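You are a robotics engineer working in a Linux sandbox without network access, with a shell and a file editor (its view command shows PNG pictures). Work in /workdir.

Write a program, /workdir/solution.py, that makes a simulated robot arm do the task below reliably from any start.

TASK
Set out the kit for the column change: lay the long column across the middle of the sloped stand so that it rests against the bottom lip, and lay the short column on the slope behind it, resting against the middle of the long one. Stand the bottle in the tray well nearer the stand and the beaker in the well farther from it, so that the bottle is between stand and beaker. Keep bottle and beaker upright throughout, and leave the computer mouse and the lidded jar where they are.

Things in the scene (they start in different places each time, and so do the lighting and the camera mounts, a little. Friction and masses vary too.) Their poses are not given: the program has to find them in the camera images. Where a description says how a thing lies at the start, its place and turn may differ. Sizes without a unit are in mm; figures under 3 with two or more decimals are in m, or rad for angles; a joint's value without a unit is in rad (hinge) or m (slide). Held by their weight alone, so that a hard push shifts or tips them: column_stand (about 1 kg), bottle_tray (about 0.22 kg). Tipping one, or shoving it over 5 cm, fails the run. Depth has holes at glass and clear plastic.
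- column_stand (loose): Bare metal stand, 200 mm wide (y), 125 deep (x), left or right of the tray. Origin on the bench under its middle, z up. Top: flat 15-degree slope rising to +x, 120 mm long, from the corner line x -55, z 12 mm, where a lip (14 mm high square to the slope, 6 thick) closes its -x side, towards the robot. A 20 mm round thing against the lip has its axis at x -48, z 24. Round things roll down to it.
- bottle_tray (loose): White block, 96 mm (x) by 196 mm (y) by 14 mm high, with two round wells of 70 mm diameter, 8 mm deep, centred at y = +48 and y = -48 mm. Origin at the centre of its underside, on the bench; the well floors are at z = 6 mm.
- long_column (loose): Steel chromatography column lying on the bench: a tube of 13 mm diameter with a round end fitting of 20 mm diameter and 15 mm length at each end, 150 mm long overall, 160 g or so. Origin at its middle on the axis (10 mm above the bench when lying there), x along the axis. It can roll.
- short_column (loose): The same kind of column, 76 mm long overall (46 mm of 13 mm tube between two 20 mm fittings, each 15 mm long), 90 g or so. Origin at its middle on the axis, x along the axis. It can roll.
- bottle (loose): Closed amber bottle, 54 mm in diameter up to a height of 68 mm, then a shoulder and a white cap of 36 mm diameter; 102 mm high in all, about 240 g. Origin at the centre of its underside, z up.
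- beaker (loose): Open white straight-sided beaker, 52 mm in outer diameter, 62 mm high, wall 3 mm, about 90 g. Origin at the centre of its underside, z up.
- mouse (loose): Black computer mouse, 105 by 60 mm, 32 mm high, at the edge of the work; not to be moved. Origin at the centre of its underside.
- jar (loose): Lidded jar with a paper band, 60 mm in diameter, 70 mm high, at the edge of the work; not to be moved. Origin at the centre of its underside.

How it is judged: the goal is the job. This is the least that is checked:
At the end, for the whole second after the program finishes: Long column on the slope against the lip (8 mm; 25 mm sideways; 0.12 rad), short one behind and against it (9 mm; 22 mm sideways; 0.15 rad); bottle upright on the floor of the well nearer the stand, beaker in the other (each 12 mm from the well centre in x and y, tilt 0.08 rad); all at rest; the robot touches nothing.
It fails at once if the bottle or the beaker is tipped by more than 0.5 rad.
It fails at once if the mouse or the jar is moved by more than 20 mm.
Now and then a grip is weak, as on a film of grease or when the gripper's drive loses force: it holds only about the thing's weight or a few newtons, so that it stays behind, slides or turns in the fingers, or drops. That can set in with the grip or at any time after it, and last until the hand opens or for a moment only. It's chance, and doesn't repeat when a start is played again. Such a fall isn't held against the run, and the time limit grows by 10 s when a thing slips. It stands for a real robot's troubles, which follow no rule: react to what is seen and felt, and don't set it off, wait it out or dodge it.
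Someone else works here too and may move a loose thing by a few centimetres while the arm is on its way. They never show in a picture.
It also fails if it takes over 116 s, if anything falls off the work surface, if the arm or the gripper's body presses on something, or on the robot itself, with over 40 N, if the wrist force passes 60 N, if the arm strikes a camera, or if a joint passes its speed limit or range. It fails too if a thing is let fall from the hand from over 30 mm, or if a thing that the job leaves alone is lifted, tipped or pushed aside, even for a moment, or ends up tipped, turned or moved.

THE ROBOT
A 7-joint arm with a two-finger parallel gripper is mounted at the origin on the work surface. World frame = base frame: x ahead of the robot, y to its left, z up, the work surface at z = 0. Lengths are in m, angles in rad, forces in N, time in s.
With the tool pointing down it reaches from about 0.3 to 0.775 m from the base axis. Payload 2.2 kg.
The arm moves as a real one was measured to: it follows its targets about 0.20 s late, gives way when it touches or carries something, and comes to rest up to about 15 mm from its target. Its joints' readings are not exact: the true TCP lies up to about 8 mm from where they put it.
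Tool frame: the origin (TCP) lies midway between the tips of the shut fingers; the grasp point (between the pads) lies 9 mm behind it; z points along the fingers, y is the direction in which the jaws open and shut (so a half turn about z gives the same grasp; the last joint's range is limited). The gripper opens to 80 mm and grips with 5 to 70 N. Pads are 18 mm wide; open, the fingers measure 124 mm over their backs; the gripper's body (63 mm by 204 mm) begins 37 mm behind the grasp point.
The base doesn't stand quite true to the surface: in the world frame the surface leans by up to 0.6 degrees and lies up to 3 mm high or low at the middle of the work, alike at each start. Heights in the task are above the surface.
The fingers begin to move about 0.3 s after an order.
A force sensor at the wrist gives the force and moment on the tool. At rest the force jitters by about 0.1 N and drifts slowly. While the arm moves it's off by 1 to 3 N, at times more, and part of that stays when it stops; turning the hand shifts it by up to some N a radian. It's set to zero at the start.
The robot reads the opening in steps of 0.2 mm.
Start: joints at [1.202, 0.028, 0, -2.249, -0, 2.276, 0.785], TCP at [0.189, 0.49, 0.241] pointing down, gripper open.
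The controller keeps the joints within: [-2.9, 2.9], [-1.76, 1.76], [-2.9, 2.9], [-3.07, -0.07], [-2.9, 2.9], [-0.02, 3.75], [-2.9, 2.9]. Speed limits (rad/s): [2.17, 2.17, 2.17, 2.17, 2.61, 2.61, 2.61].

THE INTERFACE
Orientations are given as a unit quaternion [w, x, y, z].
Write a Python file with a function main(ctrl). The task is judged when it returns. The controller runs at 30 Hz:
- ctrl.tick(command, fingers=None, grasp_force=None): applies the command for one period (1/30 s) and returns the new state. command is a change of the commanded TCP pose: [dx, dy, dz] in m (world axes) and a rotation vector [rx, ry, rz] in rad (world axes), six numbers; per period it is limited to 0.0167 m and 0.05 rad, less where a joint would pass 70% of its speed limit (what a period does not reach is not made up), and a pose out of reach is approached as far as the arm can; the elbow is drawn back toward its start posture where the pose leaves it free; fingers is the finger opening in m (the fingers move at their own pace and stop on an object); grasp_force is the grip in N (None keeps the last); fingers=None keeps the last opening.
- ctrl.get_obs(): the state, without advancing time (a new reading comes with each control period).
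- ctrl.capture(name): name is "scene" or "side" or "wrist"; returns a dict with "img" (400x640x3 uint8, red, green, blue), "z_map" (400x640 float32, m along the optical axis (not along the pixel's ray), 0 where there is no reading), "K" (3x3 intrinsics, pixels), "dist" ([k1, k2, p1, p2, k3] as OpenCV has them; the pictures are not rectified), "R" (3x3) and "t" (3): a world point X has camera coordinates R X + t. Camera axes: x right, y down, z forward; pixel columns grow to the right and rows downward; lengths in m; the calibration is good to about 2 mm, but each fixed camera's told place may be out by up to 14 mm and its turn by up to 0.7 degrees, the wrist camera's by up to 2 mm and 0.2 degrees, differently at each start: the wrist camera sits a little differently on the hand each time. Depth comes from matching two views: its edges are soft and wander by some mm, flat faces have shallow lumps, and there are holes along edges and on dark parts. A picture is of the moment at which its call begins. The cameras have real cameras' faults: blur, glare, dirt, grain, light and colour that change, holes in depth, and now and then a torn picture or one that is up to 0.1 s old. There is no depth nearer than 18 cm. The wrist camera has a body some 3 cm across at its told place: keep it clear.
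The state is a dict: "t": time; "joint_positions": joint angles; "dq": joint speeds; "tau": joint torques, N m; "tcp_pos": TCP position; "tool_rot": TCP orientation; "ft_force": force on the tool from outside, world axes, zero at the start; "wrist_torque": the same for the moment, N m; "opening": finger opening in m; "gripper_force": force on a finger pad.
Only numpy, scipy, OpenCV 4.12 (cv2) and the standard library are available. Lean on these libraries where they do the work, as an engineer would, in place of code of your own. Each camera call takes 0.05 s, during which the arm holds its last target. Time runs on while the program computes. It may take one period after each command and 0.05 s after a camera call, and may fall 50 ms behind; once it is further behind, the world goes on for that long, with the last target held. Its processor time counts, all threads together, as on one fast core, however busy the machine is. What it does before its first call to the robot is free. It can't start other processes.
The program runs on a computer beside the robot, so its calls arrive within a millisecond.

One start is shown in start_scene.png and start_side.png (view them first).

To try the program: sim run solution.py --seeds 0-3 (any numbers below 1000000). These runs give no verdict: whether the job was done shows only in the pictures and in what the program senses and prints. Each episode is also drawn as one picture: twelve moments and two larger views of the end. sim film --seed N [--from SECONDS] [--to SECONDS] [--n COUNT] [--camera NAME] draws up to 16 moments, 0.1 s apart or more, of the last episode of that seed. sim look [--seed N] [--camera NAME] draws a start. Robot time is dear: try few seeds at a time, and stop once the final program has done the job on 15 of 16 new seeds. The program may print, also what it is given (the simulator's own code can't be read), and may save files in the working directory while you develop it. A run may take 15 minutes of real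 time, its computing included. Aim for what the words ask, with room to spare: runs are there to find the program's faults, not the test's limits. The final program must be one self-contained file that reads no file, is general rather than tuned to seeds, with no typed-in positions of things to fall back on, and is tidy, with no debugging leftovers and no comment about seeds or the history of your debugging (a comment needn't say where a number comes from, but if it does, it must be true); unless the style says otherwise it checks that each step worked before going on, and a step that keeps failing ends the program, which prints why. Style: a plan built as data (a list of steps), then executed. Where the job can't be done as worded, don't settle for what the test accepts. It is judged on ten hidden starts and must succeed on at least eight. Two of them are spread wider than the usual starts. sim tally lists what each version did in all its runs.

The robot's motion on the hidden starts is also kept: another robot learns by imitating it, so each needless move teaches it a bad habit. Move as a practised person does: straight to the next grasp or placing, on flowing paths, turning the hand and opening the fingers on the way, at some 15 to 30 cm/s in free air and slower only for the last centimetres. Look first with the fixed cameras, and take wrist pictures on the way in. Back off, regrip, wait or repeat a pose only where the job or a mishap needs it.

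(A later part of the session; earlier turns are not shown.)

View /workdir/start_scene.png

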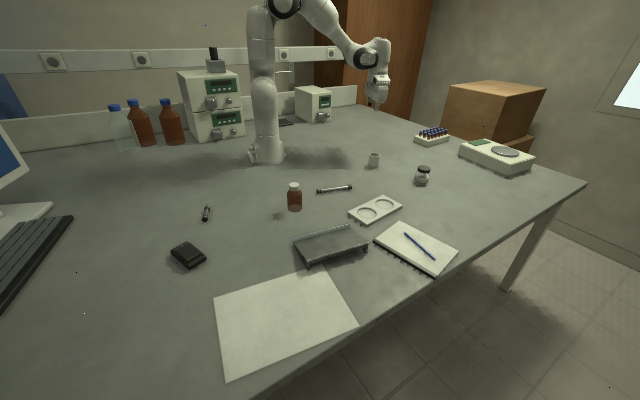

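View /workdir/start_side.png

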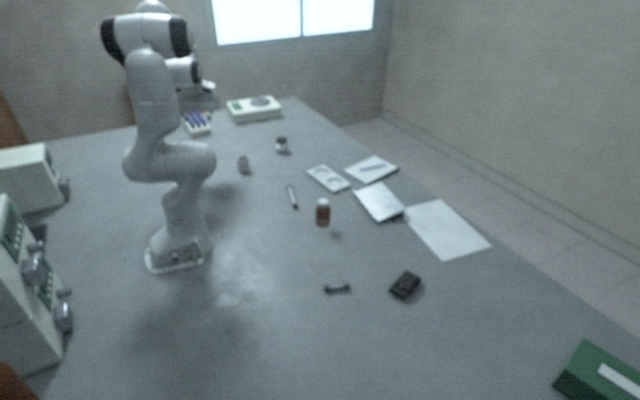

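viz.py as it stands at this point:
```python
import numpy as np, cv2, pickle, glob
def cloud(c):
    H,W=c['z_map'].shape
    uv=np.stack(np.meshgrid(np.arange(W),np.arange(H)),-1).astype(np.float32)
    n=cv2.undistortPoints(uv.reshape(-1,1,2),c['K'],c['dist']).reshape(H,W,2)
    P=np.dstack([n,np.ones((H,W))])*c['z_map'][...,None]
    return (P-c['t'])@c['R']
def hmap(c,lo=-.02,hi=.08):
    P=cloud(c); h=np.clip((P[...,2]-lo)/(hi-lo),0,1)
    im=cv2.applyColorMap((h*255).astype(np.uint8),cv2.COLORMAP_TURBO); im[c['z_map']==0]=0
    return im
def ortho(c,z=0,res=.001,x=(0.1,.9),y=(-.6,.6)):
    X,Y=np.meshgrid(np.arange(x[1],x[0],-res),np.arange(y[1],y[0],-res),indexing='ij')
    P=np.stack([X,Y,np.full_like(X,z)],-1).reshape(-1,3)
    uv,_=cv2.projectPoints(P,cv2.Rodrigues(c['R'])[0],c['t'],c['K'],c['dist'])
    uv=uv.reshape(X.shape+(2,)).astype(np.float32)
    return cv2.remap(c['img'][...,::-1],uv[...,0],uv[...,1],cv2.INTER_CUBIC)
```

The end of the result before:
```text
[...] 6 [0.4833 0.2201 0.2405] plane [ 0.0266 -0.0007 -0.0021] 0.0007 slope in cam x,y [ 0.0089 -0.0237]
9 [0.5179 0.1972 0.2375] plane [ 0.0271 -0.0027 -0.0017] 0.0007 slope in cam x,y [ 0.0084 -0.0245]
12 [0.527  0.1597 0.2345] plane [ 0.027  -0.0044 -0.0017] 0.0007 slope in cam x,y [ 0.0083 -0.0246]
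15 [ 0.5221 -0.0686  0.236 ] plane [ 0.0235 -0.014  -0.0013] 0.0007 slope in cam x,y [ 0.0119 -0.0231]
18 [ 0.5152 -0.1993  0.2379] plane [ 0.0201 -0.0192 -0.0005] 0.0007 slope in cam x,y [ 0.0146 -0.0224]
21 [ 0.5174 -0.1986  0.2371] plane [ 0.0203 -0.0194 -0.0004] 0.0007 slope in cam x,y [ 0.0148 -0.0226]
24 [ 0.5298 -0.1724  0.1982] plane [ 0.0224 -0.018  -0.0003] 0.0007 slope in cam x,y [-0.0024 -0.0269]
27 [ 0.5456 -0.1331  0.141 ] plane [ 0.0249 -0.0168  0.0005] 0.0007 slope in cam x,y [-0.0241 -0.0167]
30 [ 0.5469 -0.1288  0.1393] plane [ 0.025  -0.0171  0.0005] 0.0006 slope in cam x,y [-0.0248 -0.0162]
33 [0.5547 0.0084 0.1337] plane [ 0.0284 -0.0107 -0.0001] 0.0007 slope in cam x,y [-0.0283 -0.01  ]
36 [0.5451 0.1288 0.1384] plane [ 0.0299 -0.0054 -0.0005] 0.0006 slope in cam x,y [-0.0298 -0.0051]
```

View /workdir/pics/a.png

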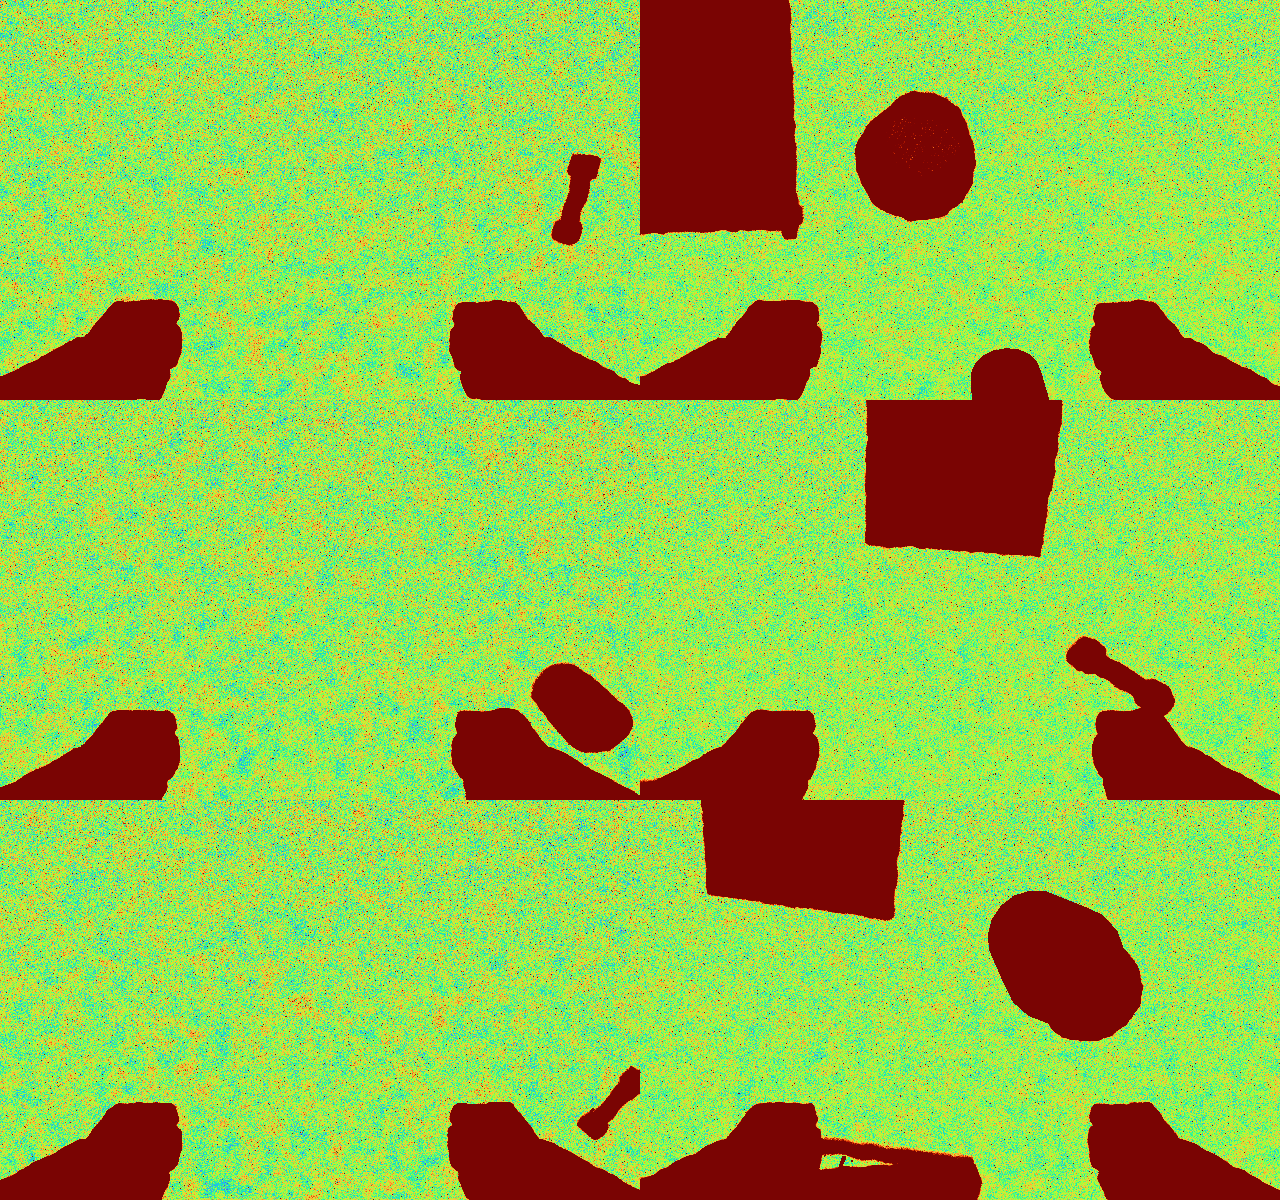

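```bash
cd /workdir; cat > v3.py <<'E'
from viz import *
def plane(P):
    A=np.c_[P[:,:2],np.ones(len(P))]; k=np.abs(P[:,2]-np.median(P[:,2]))<.02
    for t in (.01,.006,.005,.004):
        c=np.linalg.lstsq(A[k],P[k,2],rcond=None)[0]; k=np.abs(A@c-P[:,2])<t
    return c,(A@c-P[:,2])[k].std(),k
rows=[]
for D in sorted(glob.glob('data/p1_*')):
    d=pickle.load(open(D+'/d.pkl','rb'));r=[]
    for n in ('scene','side'):
        Z=np.array([c['z_map'] for c in d[n]]); ok=(Z>0).all(0)
        c=dict(d[n][0]); c['z_map']=np.median(Z,0).astype('f4')
        P=cloud(c); m=(P[...,0]>.2)&(P[...,0]<.8)&(abs(P[...,1])<.55)&(c['z_map']>0)
        pc,s,k=plane(P[m]); print(n,pc,s,'interframe',np.std((Z[0]-Z[1])[m&ok].clip(-.02,.02))/1.41, 'single',plane(cloud(d[n][0])[m&ok])[1])
        h=P[...,2]-P[...,:2]@pc[:2]-pc[2]
        im=cv2.applyColorMap((np.clip((h+.005)/.04,0,1)*255).astype(np.uint8),cv2.COLORMAP_TURBO); im[c['z_map']==0]=0
        im[~m]//=2
        r.append(cv2.resize(im[130:330,160:480] if n=='scene' else im[110:330,170:490][:200+20][10:210],None,fx=2.5,fy=2.5,interpolation=0))
    rows.append(np.hstack(r))
cv2.imwrite('pics/a.png',np.vstack(rows))
E
python3 v3.py
```

View /workdir/pics/a.png

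```text
scene [-0.00191852 -0.00789955  0.00355796] 0.001495044642110815 interframe 0.0024873428 single 0.001662013368400849
side [0.00559319 0.00335187 0.00985234] 0.0018729512375687204 interframe 0.004192604 single 0.0020172094304445687
scene [ 0.00905332 -0.00188757 -0.00353245] 0.0014346563941306308 interframe 0.0024551416 single 0.0016281468136689972
side [ 0.01249929 -0.00402572 -0.00421884] 0.00183242759251947 interframe 0.0041660457 single 0.0020229982585101545
scene [-0.00310116 -0.00243469  0.01221514] 0.001464311029894749 interframe 0.0024214063 single 0.0016503646791949979
side [-0.0017929   0.00330421 -0.00612425] 0.0018904612993975555 interframe 0.0042641615 single 0.002040316432668741
```

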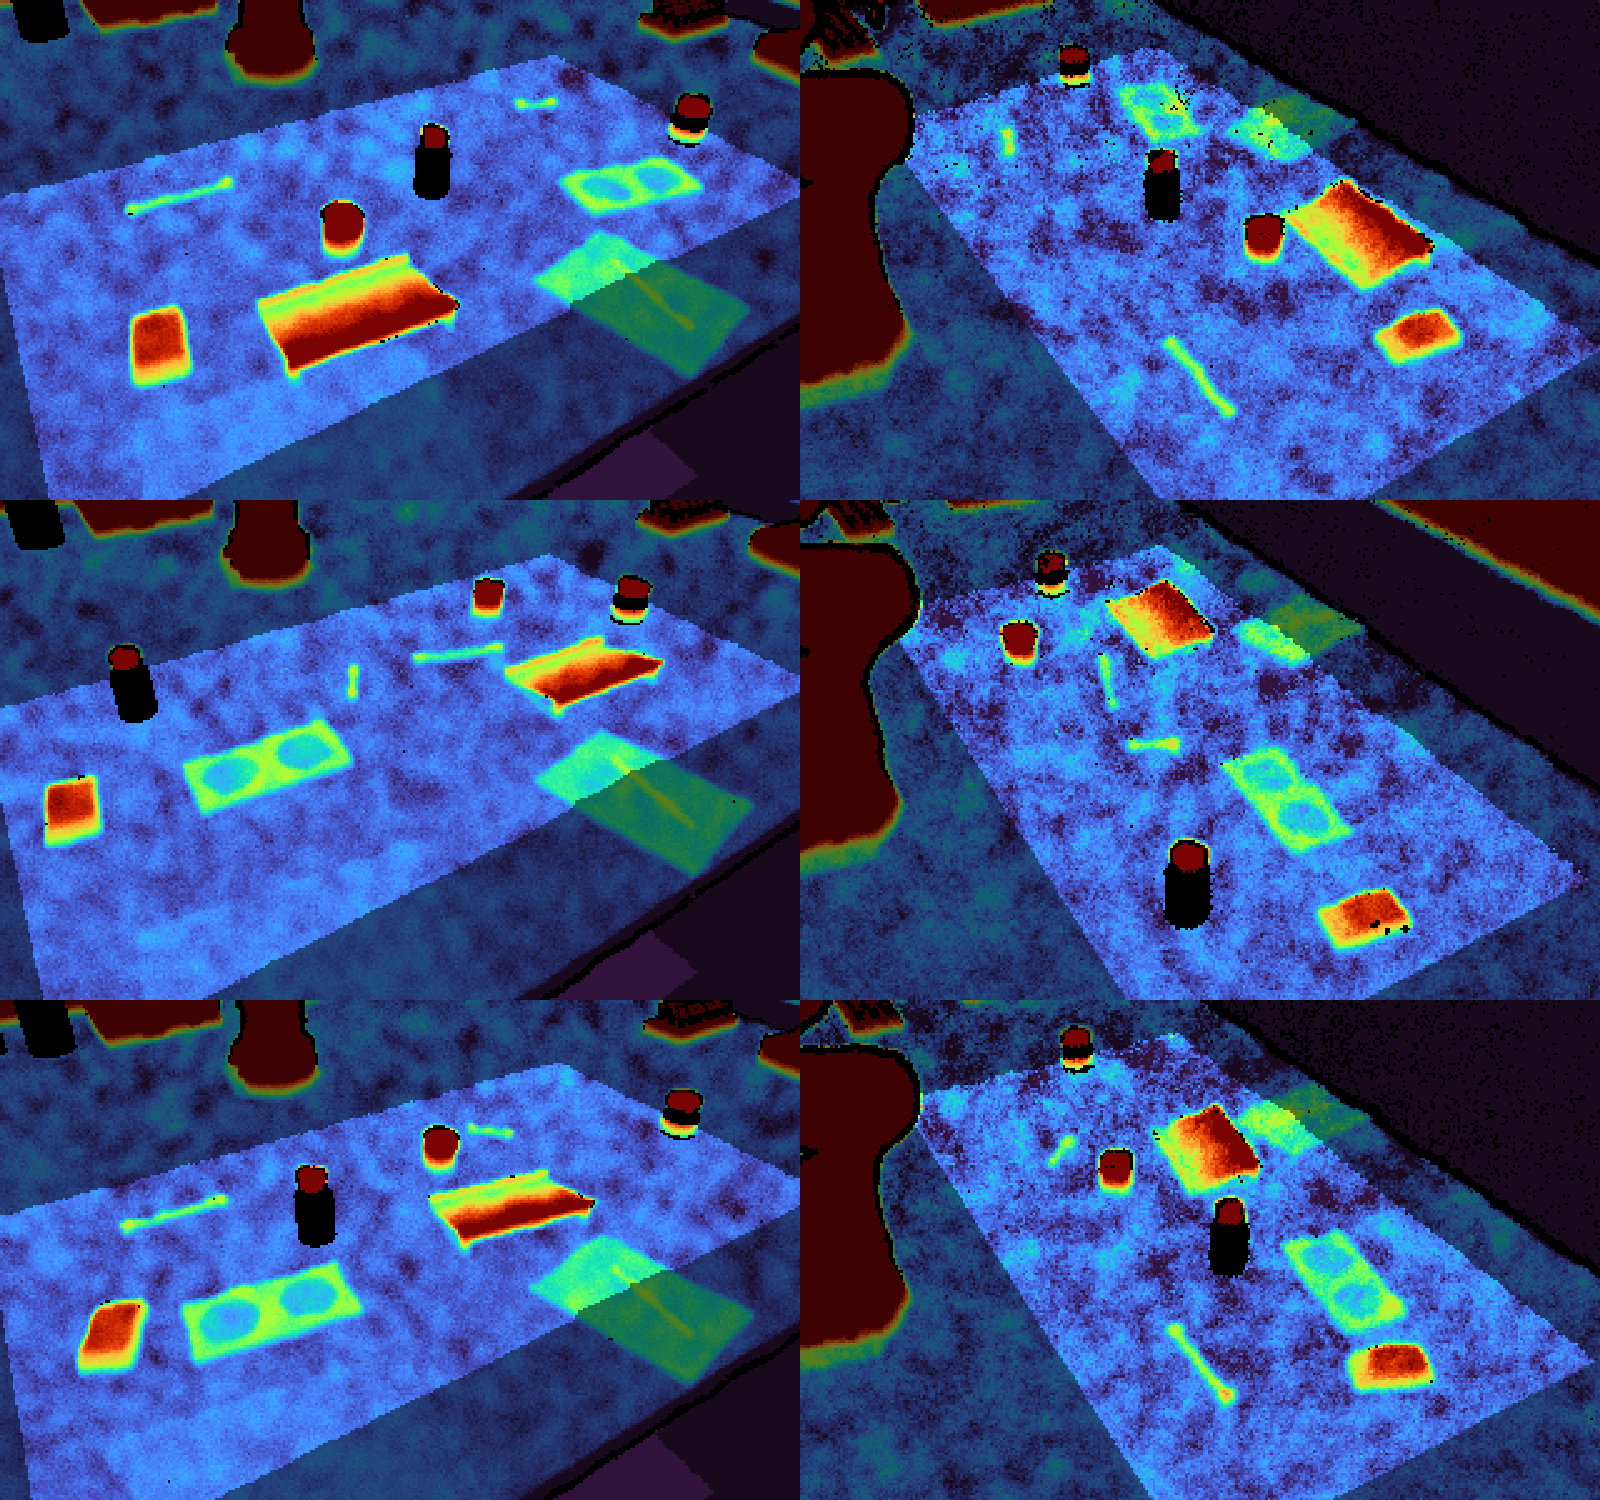

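```bash
cd /workdir; cat > v4.py <<'E'
from viz import *
from scipy.spatial.transform import Rotation as Rot
np.set_printoptions(precision=4,suppress=True,linewidth=200)
def level(P,pivot):
    S=P[::7];A=np.c_[S[:,:2],np.ones(len(S))]; k=np.abs(S[:,2]-np.percentile(S[:,2],30))<.008
    for t in (.005,.003,.003):
        c=np.linalg.lstsq(A[k],S[k,2],rcond=None)[0]; k=np.abs(A@c-S[:,2])<t
    R=Rot.from_rotvec([-c[1],c[0],0]).as_matrix()
    h=pivot[2]-c[:2]@pivot[:2]-c[2]
    return (P-pivot)@R.T+np.r_[pivot[:2],h],c,h-pivot[2]
def hm(P,res,x0,x1,y0,y1):
    H=np.full((int((x1-x0)/res),int((y1-y0)/res)),-1,'f4')
    i=((P[:,0]-x0)/res).astype(int);j=((P[:,1]-y0)/res).astype(int);k=(P[:,0]>x0)&(P[:,1]>y0)&(i<H.shape[0])&(j<H.shape[1])
    np.maximum.at(H,(i[k],j[k]),P[k,2]);return H
def col(H,s):
    im=cv2.applyColorMap((np.clip((H+.005)/.085,0,1)*255).astype(np.uint8),cv2.COLORMAP_TURBO); im[H<-.5]=255
    return cv2.resize(im[::-1,::-1],None,fx=s,fy=s,interpolation=0)
D='data/p1_1799214175998972189'
d=pickle.load(open(D+'/d.pkl','rb'));r=[]
for n in ('scene','side'):
    Z=np.array([c['z_map'] for c in d[n]])
    c=dict(d[n][0]); c['z_map']=np.median(Z,0).astype('f4')
    P=cloud(c); m=(P[...,0]>.2)&(P[...,0]<.8)&(abs(P[...,1])<.55)&(c['z_map']>0)
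    P,_,_=level(P[m],-c['R'].T@c['t']); r.append(col(hm(P,.005,.25,.75,-.5,.5),4))
W=[pickle.load(open(f,'rb')) for f in sorted(glob.glob(D+'/w*'))]
for i in (9,14,19,24,32,37):
    c=W[i];P,pc,dz=level(cloud(c)[::2,::2][c['z_map'][::2,::2]>0],c['obs']['tcp_pos']);print(i,pc,dz)
    r.append(col(hm(P,.002,.25,.75,-.5,.5),1.6))
cv2.imwrite('pics/a.png',np.vstack([np.hstack(r[i:i+2]) for i in (0,2,4,6)]))
E
python3 v4.py
```

View /workdir/pics/a.png

```text
9 [ 0.0271 -0.0027 -0.0142] 0.000697386467535227
14 [ 0.0253 -0.0105 -0.0137] 0.000457168031038957
19 [ 0.0201 -0.0192 -0.0138] -0.0003942503829374999
24 [ 0.0224 -0.0179 -0.0145] -0.0004680057012805827
32 [ 0.0268 -0.0143 -0.0154] -0.00042921459942713014
37 [ 0.0297 -0.0051 -0.0157] 0.00012003113255296127
```

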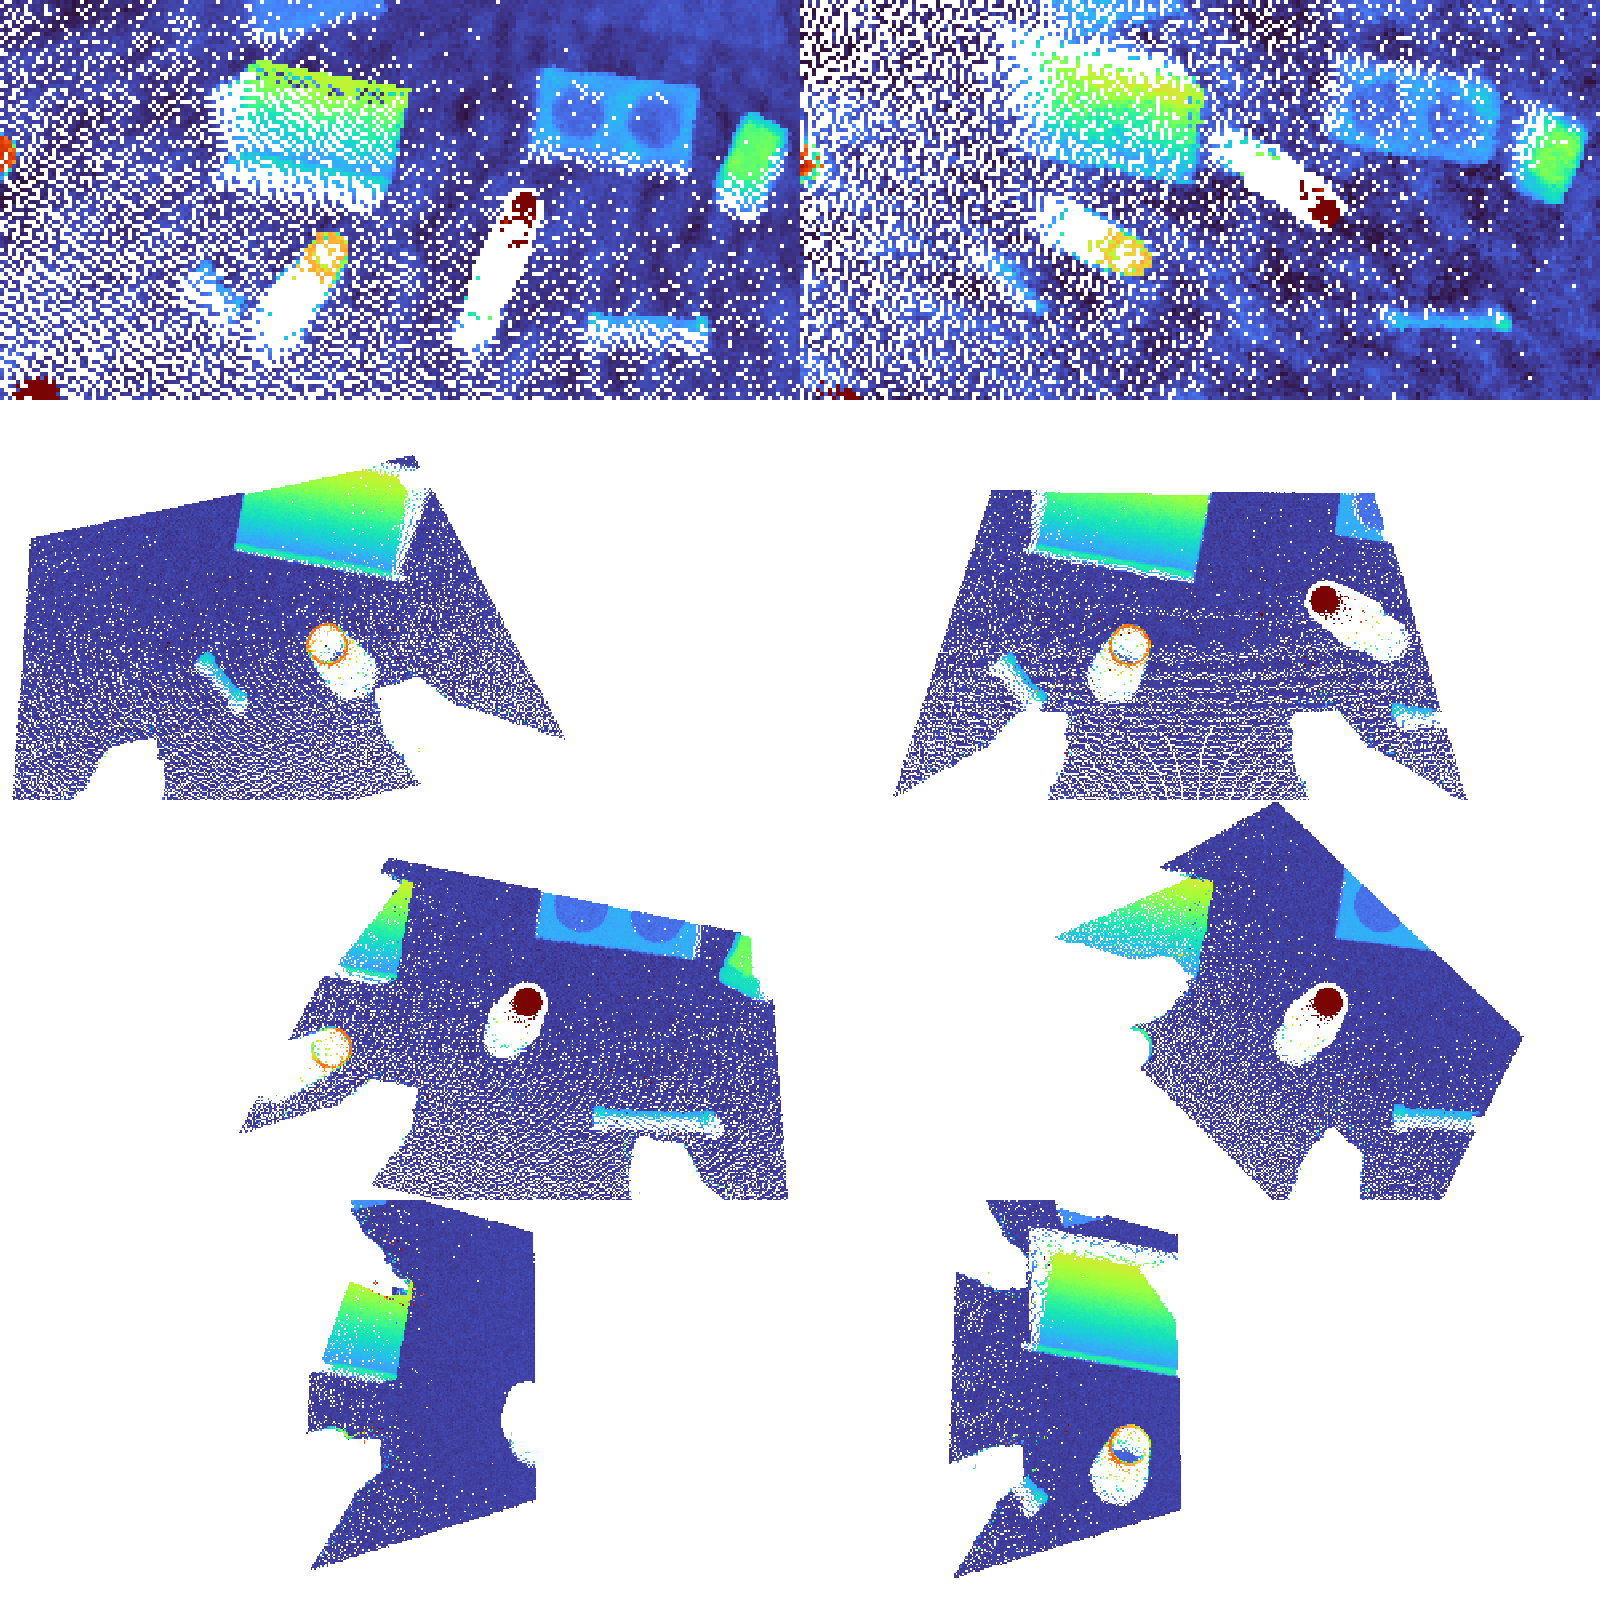

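```bash
cd /workdir; cat > perc.py <<'E'
import functools
import itertools
from collections import Counter, deque
from dataclasses import dataclass, field

import cv2
import numpy as np
from scipy.spatial.transform import Rotation

# ------------------------------------------------------------------ the things

SLOPE = np.radians(15)
COLUMN_RADIUS = 0.010
WELL_OFFSET, WELL_FLOOR = 0.048, 0.006
LIP_REST_X = -0.048


def slope_height(x):
    return 0.012 + (x + 0.055) * np.tan(SLOPE)


def stand_top(x, y):
    inside = (x > -0.0645) & (x < 0.061) & (abs(y) < 0.1)
    return inside * np.where(x < -0.057, 0.0245, slope_height(x))


def tray_top(x, y):
    inside = (abs(x) < 0.048) & (abs(y) < 0.098)
    return inside * np.where(np.hypot(x, abs(y) - WELL_OFFSET) < 0.035, WELL_FLOOR, 0.014)


def column_top(length, x, y):
    radius = np.where(abs(x) > length / 2 - 0.015, COLUMN_RADIUS, 0.0065)
    inside = (abs(x) < length / 2) & (abs(y) < radius + 0.001)
    return inside * (COLUMN_RADIUS + np.sqrt(np.maximum(radius**2 - y**2, 0)))


def bottle_top(x, y):
    """The cap alone, as the glass gives no depth."""
    return (np.hypot(x, y) < 0.019) * 0.102


def beaker_top(x, y):
    return (abs(np.hypot(x, y) - 0.0245) < 0.003) * 0.058


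@dataclass(frozen=True)
class Shape:
    top: object                 # height of the upper surface over the thing's own x, y
    half: tuple                 # half sizes in x and y
    height: float
    round: bool = False
    max_misfit: float = 0.3


SHAPES = {
    "stand": Shape(stand_top, (0.065, 0.1), 0.043, max_misfit=0.2),
    "tray": Shape(tray_top, (0.048, 0.098), 0.014, max_misfit=0.25),
    "bottle": Shape(bottle_top, (0.027, 0.027), 0.102, round=True, max_misfit=0.4),
    "beaker": Shape(beaker_top, (0.026, 0.026), 0.062, round=True, max_misfit=0.5),
    "long": Shape(functools.partial(column_top, 0.150), (0.075, 0.01), 0.020),
    "short": Shape(functools.partial(column_top, 0.076), (0.038, 0.01), 0.020),
}
SUPPORTS = ("stand", "tray")


def turn(angle):
    c, s = np.cos(angle), np.sin(angle)
    return np.array([[c, -s], [s, c]])


def to_world(pose, xy):
    """Points of a thing at pose (x, y, yaw), in the world."""
    return np.asarray(xy) @ turn(pose[2]).T + pose[:2]


def to_local(pose, xy):
    return (np.asarray(xy) - pose[:2]) @ turn(pose[2])


def wrap(angle, period):
    return (angle + period / 2) % period - period / 2


# ------------------------------------------------------------------ depth pictures to height maps

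AREA = np.array([[0.15, -0.65], [0.85, 0.65]])      # the part of the bench that is mapped
FINE_CELL, COARSE_CELL = 0.002, 0.005
YAW_STEP = 0.05


@functools.lru_cache(maxsize=None)
def pixel_rays(intrinsics, distortion, size, stride):
    v, u = np.mgrid[0:size[0]:stride, 0:size[1]:stride].astype(np.float32)
    flat = cv2.undistortPoints(np.dstack([u, v]).reshape(-1, 1, 2),
                               np.reshape(intrinsics, (3, 3)), np.array(distortion))
    return np.dstack([flat.reshape(*u.shape, 2), np.ones_like(u)])


def point_cloud(picture, depth, stride):
    rays = pixel_rays(tuple(picture["K"].ravel()), tuple(picture["dist"]), depth.shape, stride)
    depth = depth[::stride, ::stride]
    points = (rays * depth[..., None]).reshape(-1, 3)[depth.ravel() > 0]
    return (points - picture["t"].astype(np.float32)) @ picture["R"].astype(np.float32)


def level(points, pivot):
    """Turn the points about the pivot and shift them so that the bench is z = 0.

    Returns the points, that turn and that shift, or None if too little bench is seen."""
    sample = points[::13].astype(float)
    if len(sample) < 500:
        return None
    terms = np.c_[sample[:, :2] - pivot[:2], np.ones(len(sample))]
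    error = sample[:, 2] - np.percentile(sample[:, 2], 25)
    for band in (0.008, 0.005, 0.003, 0.003):
        bench = abs(error) < band
        if bench.sum() < 300:
            return None
        plane = np.linalg.lstsq(terms[bench], sample[bench, 2], rcond=None)[0]
        error = sample[:, 2] - terms @ plane
    if np.hypot(*plane[:2]) > 0.08:
        return None
    lean, rise = np.array([-plane[1], plane[0], 0]), -plane[2]
    matrix = Rotation.from_rotvec(lean).as_matrix().T
    shift = pivot + (0, 0, rise) - pivot @ matrix
    return points @ matrix.astype(np.float32) + shift.astype(np.float32), lean, rise


@functools.lru_cache(maxsize=2000)
def template(name, cell, yaw_index):
    """A thing's height map, and the window (the thing and a margin) in which it is compared."""
    shape, margin = SHAPES[name], 0.008
    rotation = turn(yaw_index * YAW_STEP)
    nx, ny = np.ceil(abs(rotation) @ np.add(shape.half, margin) / cell).astype(int)
    fine = (np.mgrid[-2 * nx:2 * nx + 2, -2 * ny:2 * ny + 2] - 0.5) * cell / 2
    x, y = np.tensordot(rotation.T, fine, 1).astype(np.float32)
    window = (abs(x) < shape.half[0] + margin) & (abs(y) < shape.half[1] + margin)
    return [cv2.resize(layer.astype(np.float32), (2 * ny + 1, 2 * nx + 1), interpolation=cv2.INTER_AREA)
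            for layer in (shape.top(x, y), window)]


def vertex(before, at, after):
    """Where the parabola through three evenly spaced values has its minimum."""
    return float(np.clip((before - after) / max(2 * (before + after - 2 * at), 1e-9), -0.5, 0.5))


@dataclass
class Match:
    pose: np.ndarray
    misfit: float               # 0 for a perfect fit, about 1 for bare bench
    spread: float               # how far the thing could slide and fit about as well
    seen: float                 # the share of the thing that has depth


class HeightMap:
    """The highest point in each cell of a grid over the bench; weight 0 where nothing was seen."""

    def __init__(self, points, cell):
        self.cell = cell
        size = np.round((AREA[1] - AREA[0]) / cell).astype(int)
        i, j = np.rint((points[:, :2] - AREA[0].astype(np.float32)) / np.float32(cell)).astype(np.int32).T
        keep = (i >= 0) & (i < size[0]) & (j >= 0) & (j < size[1]) & (points[:, 2] < 0.13)
        top = np.full(size.prod(), -1, np.float32)
        np.maximum.at(top, (i * size[1] + j)[keep], points[keep, 2])
        self.weight = (top > -0.02).astype(np.float32).reshape(size)
        self.height = top.reshape(size) * self.weight

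    def patch(self, centre, reach, others):
        """Heights and weights around a point, with the other things taken out, and the cell centres."""
        n = int(np.ceil(reach / self.cell))
        i, j = np.rint((centre - AREA[0]) / self.cell).astype(int)
        shift = np.float32([[1, 0, n - j], [0, 1, n - i]])
        height, weight = (cv2.warpAffine(layer, shift, (2 * n + 1, 2 * n + 1), flags=cv2.INTER_NEAREST)
                          for layer in (self.height, self.weight))
        xy = np.dstack(np.mgrid[i - n:i + n + 1, j - n:j + n + 1]) * self.cell + AREA[0]
        kernel = np.ones((2 * round(0.004 / self.cell) + 1,) * 2, np.uint8)
        for name, pose in others.items():
            shape = SHAPES[name]
            if abs(pose[:2] - centre).max() > reach + np.hypot(*shape.half):
                continue
            x, y = np.moveaxis(to_local(pose, xy).astype(np.float32), -1, 0)
            if name in SUPPORTS:
                top = shape.top(x, y).astype(np.float32)
                weight[cv2.morphologyEx(top, cv2.MORPH_GRADIENT, kernel) > 0.005] = 0
                height -= top
            elif shape.round:
                weight[np.hypot(x, y) < shape.half[0] + 0.008] = 0
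            else:
                weight[(abs(x) < shape.half[0] + 0.003) & (abs(y) < shape.half[1] + 0.002)] = 0
        return height, weight, xy

    def match(self, name, guess, radius, others, turns=(0.0,)):
        """The best fit of a thing within the radius of a guess, starting from the given turns of it."""
        shape = SHAPES[name]
        n = int(np.ceil(radius / self.cell))
        height, weight, xy = self.patch(guess[:2], radius + np.hypot(*shape.half) + 0.012 + 3 * self.cell, others)
        middle = len(xy) // 2
        height = np.clip(height, 0, 1.5 * shape.height)
        layers = weight, weight * height, weight * height**2

        @functools.lru_cache(maxsize=None)
        def fit(yaw_index):
            top, window = template(name, self.cell, yaw_index)
            a, b = top.shape[0] // 2 + n, top.shape[1] // 2 + n
            seen, cross, square = (
                cv2.matchTemplate(layer[middle - a:middle + a + 1, middle - b:middle + b + 1], kernel, cv2.TM_CCORR)
                for layer, kernel in zip(layers, (top**2, top, window)))
            whole = (top**2).sum()
            misfit = (seen - 2 * cross + square + 0.02 * whole) / (seen + 0.02 * whole)
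            return float(misfit.min()), misfit, seen / whole

        def cost(yaw_index):
            return fit(yaw_index)[0]

        k, yaw = 0, 0.0
        if not shape.round:
            k = min((round((guess[2] + t) / YAW_STEP) for t in turns), key=cost)
            for _ in range(8):
                k, last = min((k, k - 1, k + 1), key=cost), k
                if k == last or cost(k) > 0.8:
                    break
            yaw = (k + vertex(cost(k - 1), cost(k), cost(k + 1))) * YAW_STEP
        best, misfit, seen = fit(k)
        i, j = np.unravel_index(misfit.argmin(), misfit.shape)
        padded = np.pad(misfit, 1, mode="edge")
        within = np.array([vertex(*padded[i:i + 3, j + 1]), vertex(*padded[i + 1, j:j + 3])])
        position = xy[middle - n + i, middle - n + j] + within * self.cell
        spread = np.hypot(*(np.argwhere(misfit < best + 0.01) - (i, j)).T).max() * self.cell
        return Match(np.r_[position, yaw], best, spread, float(seen[i, j]))


def fixed_view(pictures):
    """One height map from bursts of the fixed cameras, whose told places disagree a little."""
    clouds = []
    for burst in pictures:
        depths = np.sort([p["z_map"] for p in burst], axis=0)[1:-1]
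        depth = depths.mean(0) * (depths[len(depths) // 2 - 1] > 0)
        depth = np.where(depths[0] > 0, depth, 0).astype(np.float32)
        points = point_cloud(burst[0], depth, 1)
        inside = ((points[:, :2] > AREA[0]) & (points[:, :2] < AREA[1])).all(1) & (points[:, 2] > -0.05)
        levelled = level(points[inside], -burst[0]["R"].T @ burst[0]["t"])
        if levelled:
            clouds.append(levelled[0])
    reach = 10
    first, second = (HeightMap(points, COARSE_CELL) for points in clouds)
    a, b = (np.clip(m.height, 0, 0.03) for m in (first, second))
    inner = np.s_[reach:-reach, reach:-reach]

    def overlap(x, y):
        return cv2.matchTemplate(x, y[inner], cv2.TM_CCORR)

    error = (overlap(a * a, second.weight) - 2 * overlap(a, b) + overlap(first.weight, b * b))
    error /= overlap(a * a, second.weight) + overlap(first.weight, b * b)
    shift = np.r_[(np.array(np.unravel_index(error.argmin(), error.shape)) - reach) * COARSE_CELL, 0]
    first, second = HeightMap(clouds[0] - shift / 2, COARSE_CELL), HeightMap(clouds[1] + shift / 2, COARSE_CELL)
    first.weight += second.weight
    first.height = (first.height + second.height) / np.maximum(first.weight, 1)
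    first.shift=shift
    return first
E
cat > t1.py <<'E'
from perc import *
import glob,pickle,time
np.set_printoptions(precision=4,suppress=True,linewidth=200)
for D in sorted(glob.glob('data/p1_*')):
    d=pickle.load(open(D+'/d.pkl','rb'))
    t=time.process_time()
    m=fixed_view([d[n]+d[n][:0] for n in ('scene','side')]); print('shift',m.shift,time.process_time()-t)
    P={}
    for n in SHAPES:
        turns=np.arange(-.6,.61,.2) if n in SUPPORTS else np.arange(-1.5,1.6,.2)
        r=m.match(n,np.array([.5,0,0]),.55,P,turns); P[n]=r.pose; print(n,r,time.process_time()-t)
    W=[pickle.load(open(f,'rb')) for f in sorted(glob.glob(D+'/w*'))]
    out={n:[] for n in SHAPES};T=[]
    for i,c in enumerate(W):
        t=time.process_time()
        pts,lean,rise=level(point_cloud(c,cv2.medianBlur(c['z_map'],3),2),c['obs']['tcp_pos'])
        m=HeightMap(pts,FINE_CELL);tt=[time.process_time()-t]
        for n in SHAPES:
            t=time.process_time()
            r=m.match(n,P[n],.06,{k:v for k,v in P.items() if k!=n})
            tt.append(time.process_time()-t)
            if r.misfit<.7: out[n].append((i,r))
            if r.misfit<SHAPES[n].max_misfit and r.spread<.006: P[n]=r.pose
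        T.append(tt)
    print(np.mean(T,0))
    if D.endswith('189'):
      for n in out:
        print(n)
        for i,r in out[n]: print('  ',i,r.pose,'%.2f %.3f %.2f'%(r.misfit,r.spread,r.seen))
E
OPENBLAS_NUM_THREADS=1 OPENCV_FOR_THREADS_NUM=1 python3 t1.py
```

```text
shift [0.01 0.   0.  ] 0.11219036200000004
stand Match(pose=array([ 0.6868, -0.2053, -0.075 ]), misfit=0.07297199964523315, spread=np.float64(0.005), seen=1.7060514688491821) 0.14229745400000005
tray Match(pose=array([ 0.6494,  0.2907, -0.2062]), misfit=0.16218312084674835, spread=np.float64(0.0), seen=1.1909703016281128) 0.16383456300000004
bottle Match(pose=array([0.4962, 0.0258, 0.    ]), misfit=0.32996615767478943, spread=np.float64(0.0), seen=0.9823529720306396) 0.16739747400000005
beaker Match(pose=array([0.7804, 0.1443, 0.    ]), misfit=0.7045935392379761, spread=np.float64(0.09013878188659973), seen=1.5529659986495972) 0.171384005
long Match(pose=array([ 0.3361, -0.3078,  1.4901]), misfit=0.31358352303504944, spread=np.float64(0.005), seen=1.4648590087890625) 0.19246748400000002
short Match(pose=array([ 0.6184, -0.1249, -1.408 ]), misfit=0.32091766595840454, spread=np.float64(0.0), seen=0.6168437600135803) 0.217004203
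[0.0045 0.0101 0.0096 0.0011 0.0008 0.0019 0.0015]
shift [-0.01  -0.015  0.   ] 0.07918603999999996
stand Match(pose=array([ 0.6086,  0.2493, -0.0244]), misfit=0.11128630489110947, spread=np.float64(0.005), seen=1.3127237558364868) 0.10071490799999983
tray Match(pose=array([ 0.5317, -0.2418, -0.0917]), misfit=0.16095037758350372, spread=np.float64(0.005), seen=1.7010622024536133) 0.12541752799999983
bottle Match(pose=array([ 0.3069, -0.3501,  0.    ]), misfit=0.38115087151527405, spread=np.float64(0.0), seen=1.3132355213165283) 0.12896593899999997
beaker Match(pose=array([0.8358, 0.1135, 0.    ]), misfit=0.7057898044586182, spread=np.float64(0.3260751447136074), seen=0.9766947627067566) 0.13342955099999987
long Match(pose=array([0.4459, 0.1328, 1.2335]), misfit=0.22539347410202026, spread=np.float64(0.005), seen=1.2224290370941162) 0.15436354899999993
short Match(pose=array([ 0.4247, -0.0553, -0.5849]), misfit=0.24476361274719238, spread=np.float64(0.0), seen=1.4083058834075928) 0.17858009799999985
[0.0042 0.0101 0.0094 0.0011 0.0008 0.0056 0.0016]
shift [-0.005  0.     0.   ] 0.06737692500000003
stand Match(pose=array([ 0.6007,  0.0986, -0.1894]), misfit=0.07855650037527084, spread=np.float64(0.005), seen=1.3907978534698486) 0.09092218400000007
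tray Match(pose=array([ 0.6061, -0.2705, -0.1375]), misfit=0.11261118203401566, spread=np.float64(0.0), seen=1.8221704959869385) 0.11282146299999996
bottle Match(pose=array([ 0.4891, -0.1578,  0.    ]), misfit=0.3298129141330719, spread=np.float64(0.0), seen=1.264705777168274) 0.11674670400000009
beaker Match(pose=array([0.8201, 0.1382, 0.    ]), misfit=0.7030014395713806, spread=np.float64(0.4285148772213166), seen=1.5402542352676392) 0.1210034160000002
long Match(pose=array([ 0.3471, -0.3123,  1.5395]), misfit=0.2803492844104767, spread=np.float64(0.005), seen=1.5008611679077148) 0.1418035940000002
short Match(pose=array([0.3919, 0.223 , 0.6954]), misfit=0.26717862486839294, spread=np.float64(0.0), seen=1.2675167322158813) 0.16449433299999994
[0.004  0.0113 0.0091 0.0011 0.0008 0.0024 0.0013]
stand
   5 [ 0.6098  0.0986 -0.1795] 0.17 0.012 0.15
   6 [ 0.6095  0.0964 -0.1867] 0.06 0.006 0.45
   7 [ 0.6091  0.0966 -0.169 ] 0.05 0.010 0.66
   8 [ 0.6092  0.0967 -0.1596] 0.05 0.008 0.71
   9 [ 0.6091  0.0966 -0.1678] 0.05 0.006 0.70
   10 [ 0.6096  0.097  -0.1657] 0.05 0.010 0.69
   11 [ 0.609   0.0961 -0.1665] 0.05 0.011 0.69
   12 [ 0.6082  0.0941 -0.1628] 0.05 0.006 0.66
   13 [ 0.6071  0.0951 -0.1901] 0.05 0.006 0.53
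   14 [ 0.6061  0.0954 -0.1878] 0.05 0.003 0.52
   15 [ 0.605   0.0943 -0.1729] 0.05 0.004 0.54
   16 [ 0.6054  0.094  -0.1879] 0.06 0.004 0.42
   17 [ 0.6042  0.093  -0.1679] 0.11 0.002 0.25
   18 [ 0.6057  0.0935 -0.1793] 0.16 0.002 0.16
   19 [ 0.6058  0.0934 -0.181 ] 0.15 0.002 0.17
   20 [ 0.6055  0.0934 -0.1785] 0.14 0.002 0.17
   21 [ 0.603   0.0925 -0.1727] 0.15 0.002 0.19
   22 [ 0.6064  0.0934 -0.1764] 0.14 0.003 0.19
   23 [ 0.6023  0.0924 -0.1694] 0.12 0.002 0.24
   24 [ 0.6038  0.0922 -0.1629] 0.08 0.002 0.38
   25 [ 0.6087  0.0922 -0.197 ] 0.29 0.002 0.16
   26 [ 0.6051  0.0917 -0.2008] 0.24 0.010 0.10
   27 [ 0.6062  0.0922 -0.1855] 0.31 0.008 0.10
   28 [ 0.6019  0.0935 -0.1828] 0.30 0.006 0.12
   29 [ 0.6014  0.0936 -0.1783] 0.29 0.006 0.12
   30 [ 0.6021  0.0938 -0.1787] 0.28 0.004 0.13
   31 [ 0.5993  0.0934 -0.1742] 0.16 0.004 0.17
   32 [ 0.6055  0.0933 -0.1855] 0.13 0.004 0.32
   33 [ 0.6062  0.0934 -0.1556] 0.07 0.002 0.61
   34 [ 0.6084  0.0954 -0.1905] 0.07 0.003 0.74
   35 [ 0.6104  0.1054 -0.1995] 0.06 0.010 0.73
   36 [ 0.6101  0.1047 -0.1969] 0.06 0.010 0.72
   37 [ 0.6099  0.103  -0.1982] 0.06 0.012 0.72
tray
   14 [ 0.615 -0.272 -0.145] 0.15 0.002 0.15
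   15 [ 0.6144 -0.2729 -0.1369] 0.08 0.002 0.35
   16 [ 0.6135 -0.2735 -0.1391] 0.08 0.002 0.43
   17 [ 0.6127 -0.2742 -0.144 ] 0.07 0.000 0.48
   18 [ 0.6127 -0.2742 -0.1413] 0.07 0.002 0.51
   19 [ 0.6127 -0.2741 -0.1394] 0.08 0.002 0.52
   20 [ 0.6126 -0.2742 -0.1396] 0.07 0.002 0.52
   21 [ 0.6126 -0.2741 -0.14  ] 0.07 0.000 0.52
   22 [ 0.6125 -0.2741 -0.1404] 0.07 0.000 0.50
   23 [ 0.6127 -0.2737 -0.1439] 0.08 0.000 0.38
   24 [ 0.6121 -0.2726 -0.1336] 0.10 0.002 0.29
   25 [ 0.6125 -0.2726 -0.1443] 0.11 0.002 0.27
   26 [ 0.6127 -0.2724 -0.1499] 0.12 0.000 0.27
   27 [ 0.6126 -0.2727 -0.1449] 0.12 0.002 0.28
   28 [ 0.6126 -0.2726 -0.1431] 0.12 0.000 0.28
   29 [ 0.6127 -0.2726 -0.1461] 0.13 0.002 0.27
   30 [ 0.6127 -0.2728 -0.143 ] 0.12 0.002 0.27
   31 [ 0.6126 -0.2724 -0.1357] 0.14 0.002 0.22
bottle
   14 [ 0.4991 -0.1559  0.    ] 0.13 0.002 0.93
   15 [ 0.4987 -0.1569  0.    ] 0.09 0.003 0.93
   16 [ 0.4981 -0.1577  0.    ] 0.10 0.000 0.94
   17 [ 0.4976 -0.1581  0.    ] 0.08 0.000 0.95
   18 [ 0.4971 -0.1584  0.    ] 0.08 0.002 0.95
   19 [ 0.4974 -0.1583  0.    ] 0.10 0.000 0.95
   20 [ 0.497  -0.1587  0.    ] 0.08 0.002 0.93
   21 [ 0.4973 -0.1586  0.    ] 0.08 0.002 0.94
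   22 [ 0.4966 -0.1582  0.    ] 0.08 0.000 0.94
   23 [ 0.4967 -0.1582  0.    ] 0.10 0.002 0.94
   24 [ 0.4964 -0.1591  0.    ] 0.12 0.003 0.94
   25 [ 0.4966 -0.1586  0.    ] 0.20 0.000 0.74
   26 [ 0.4845 -0.1255  0.    ] 0.44 0.002 0.06
   27 [ 0.4806 -0.1226  0.    ] 0.64 0.014 0.03
   28 [ 0.4522 -0.1321  0.    ] 0.59 0.003 0.06
   29 [ 0.454  -0.1299  0.    ] 0.64 0.002 0.04
   31 [ 0.4724 -0.1258  0.    ] 0.69 0.003 0.03
beaker
long
   14 [ 0.3562 -0.3138  1.4925] 0.15 0.000 0.26
   15 [ 0.3562 -0.3151  1.5018] 0.17 0.002 0.50
   16 [ 0.3559 -0.3157  1.5333] 0.17 0.000 0.71
   17 [ 0.3554 -0.3159  1.5291] 0.15 0.000 0.74
   18 [ 0.355  -0.3165  1.5261] 0.20 0.002 0.67
   19 [ 0.3549 -0.3168  1.5342] 0.18 0.002 0.66
   20 [ 0.3546 -0.3163  1.5345] 0.15 0.000 0.68
   21 [ 0.3548 -0.3165  1.5299] 0.18 0.000 0.66
   22 [ 0.3551 -0.316   1.5296] 0.18 0.002 0.77
   23 [ 0.3551 -0.3166  1.5285] 0.13 0.002 0.77
   24 [ 0.3547 -0.3162  1.5116] 0.15 0.000 0.49
   25 [ 0.3539 -0.316   1.4977] 0.22 0.000 0.26
short
   0 [0.4022 0.2292 0.7094] 0.16 0.000 0.55
   1 [0.4018 0.2295 0.7082] 0.15 0.000 0.63
   2 [0.4028 0.2286 0.7046] 0.13 0.003 0.69
   3 [0.4033 0.2283 0.7112] 0.10 0.000 0.74
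   4 [0.4033 0.227  0.7138] 0.10 0.002 0.83
   5 [0.4031 0.2259 0.6994] 0.08 0.002 0.93
   6 [0.4021 0.2239 0.7023] 0.06 0.000 0.85
   7 [0.402  0.2236 0.7072] 0.08 0.000 0.82
   8 [0.4022 0.2234 0.6954] 0.09 0.000 0.78
   9 [0.4025 0.2233 0.7046] 0.10 0.000 0.78
   10 [0.4024 0.2232 0.7002] 0.09 0.000 0.80
   11 [0.4022 0.2237 0.7038] 0.08 0.000 0.77
   12 [0.4021 0.2235 0.6857] 0.09 0.000 0.75
   13 [0.4017 0.2221 0.6988] 0.15 0.000 0.74
   14 [0.4019 0.2218 0.6983] 0.13 0.000 0.69
   15 [0.4    0.2208 0.7042] 0.17 0.000 0.68
   16 [0.3956 0.222  0.8521] 0.26 0.000 0.28
   17 [0.4035 0.1842 0.8029] 0.70 0.000 0.04
   19 [0.4015 0.1853 0.9371] 0.69 0.000 0.02
   20 [0.4093 0.1662 0.798 ] 0.53 0.000 0.03
   22 [0.3939 0.22   0.8163] 0.68 0.000 0.08
   35 [0.4003 0.2201 0.6988] 0.20 0.000 0.39
   36 [0.3984 0.2221 0.7873] 0.24 0.000 0.42
   37 [0.4    0.2202 0.7045] 0.23 0.000 0.44
```

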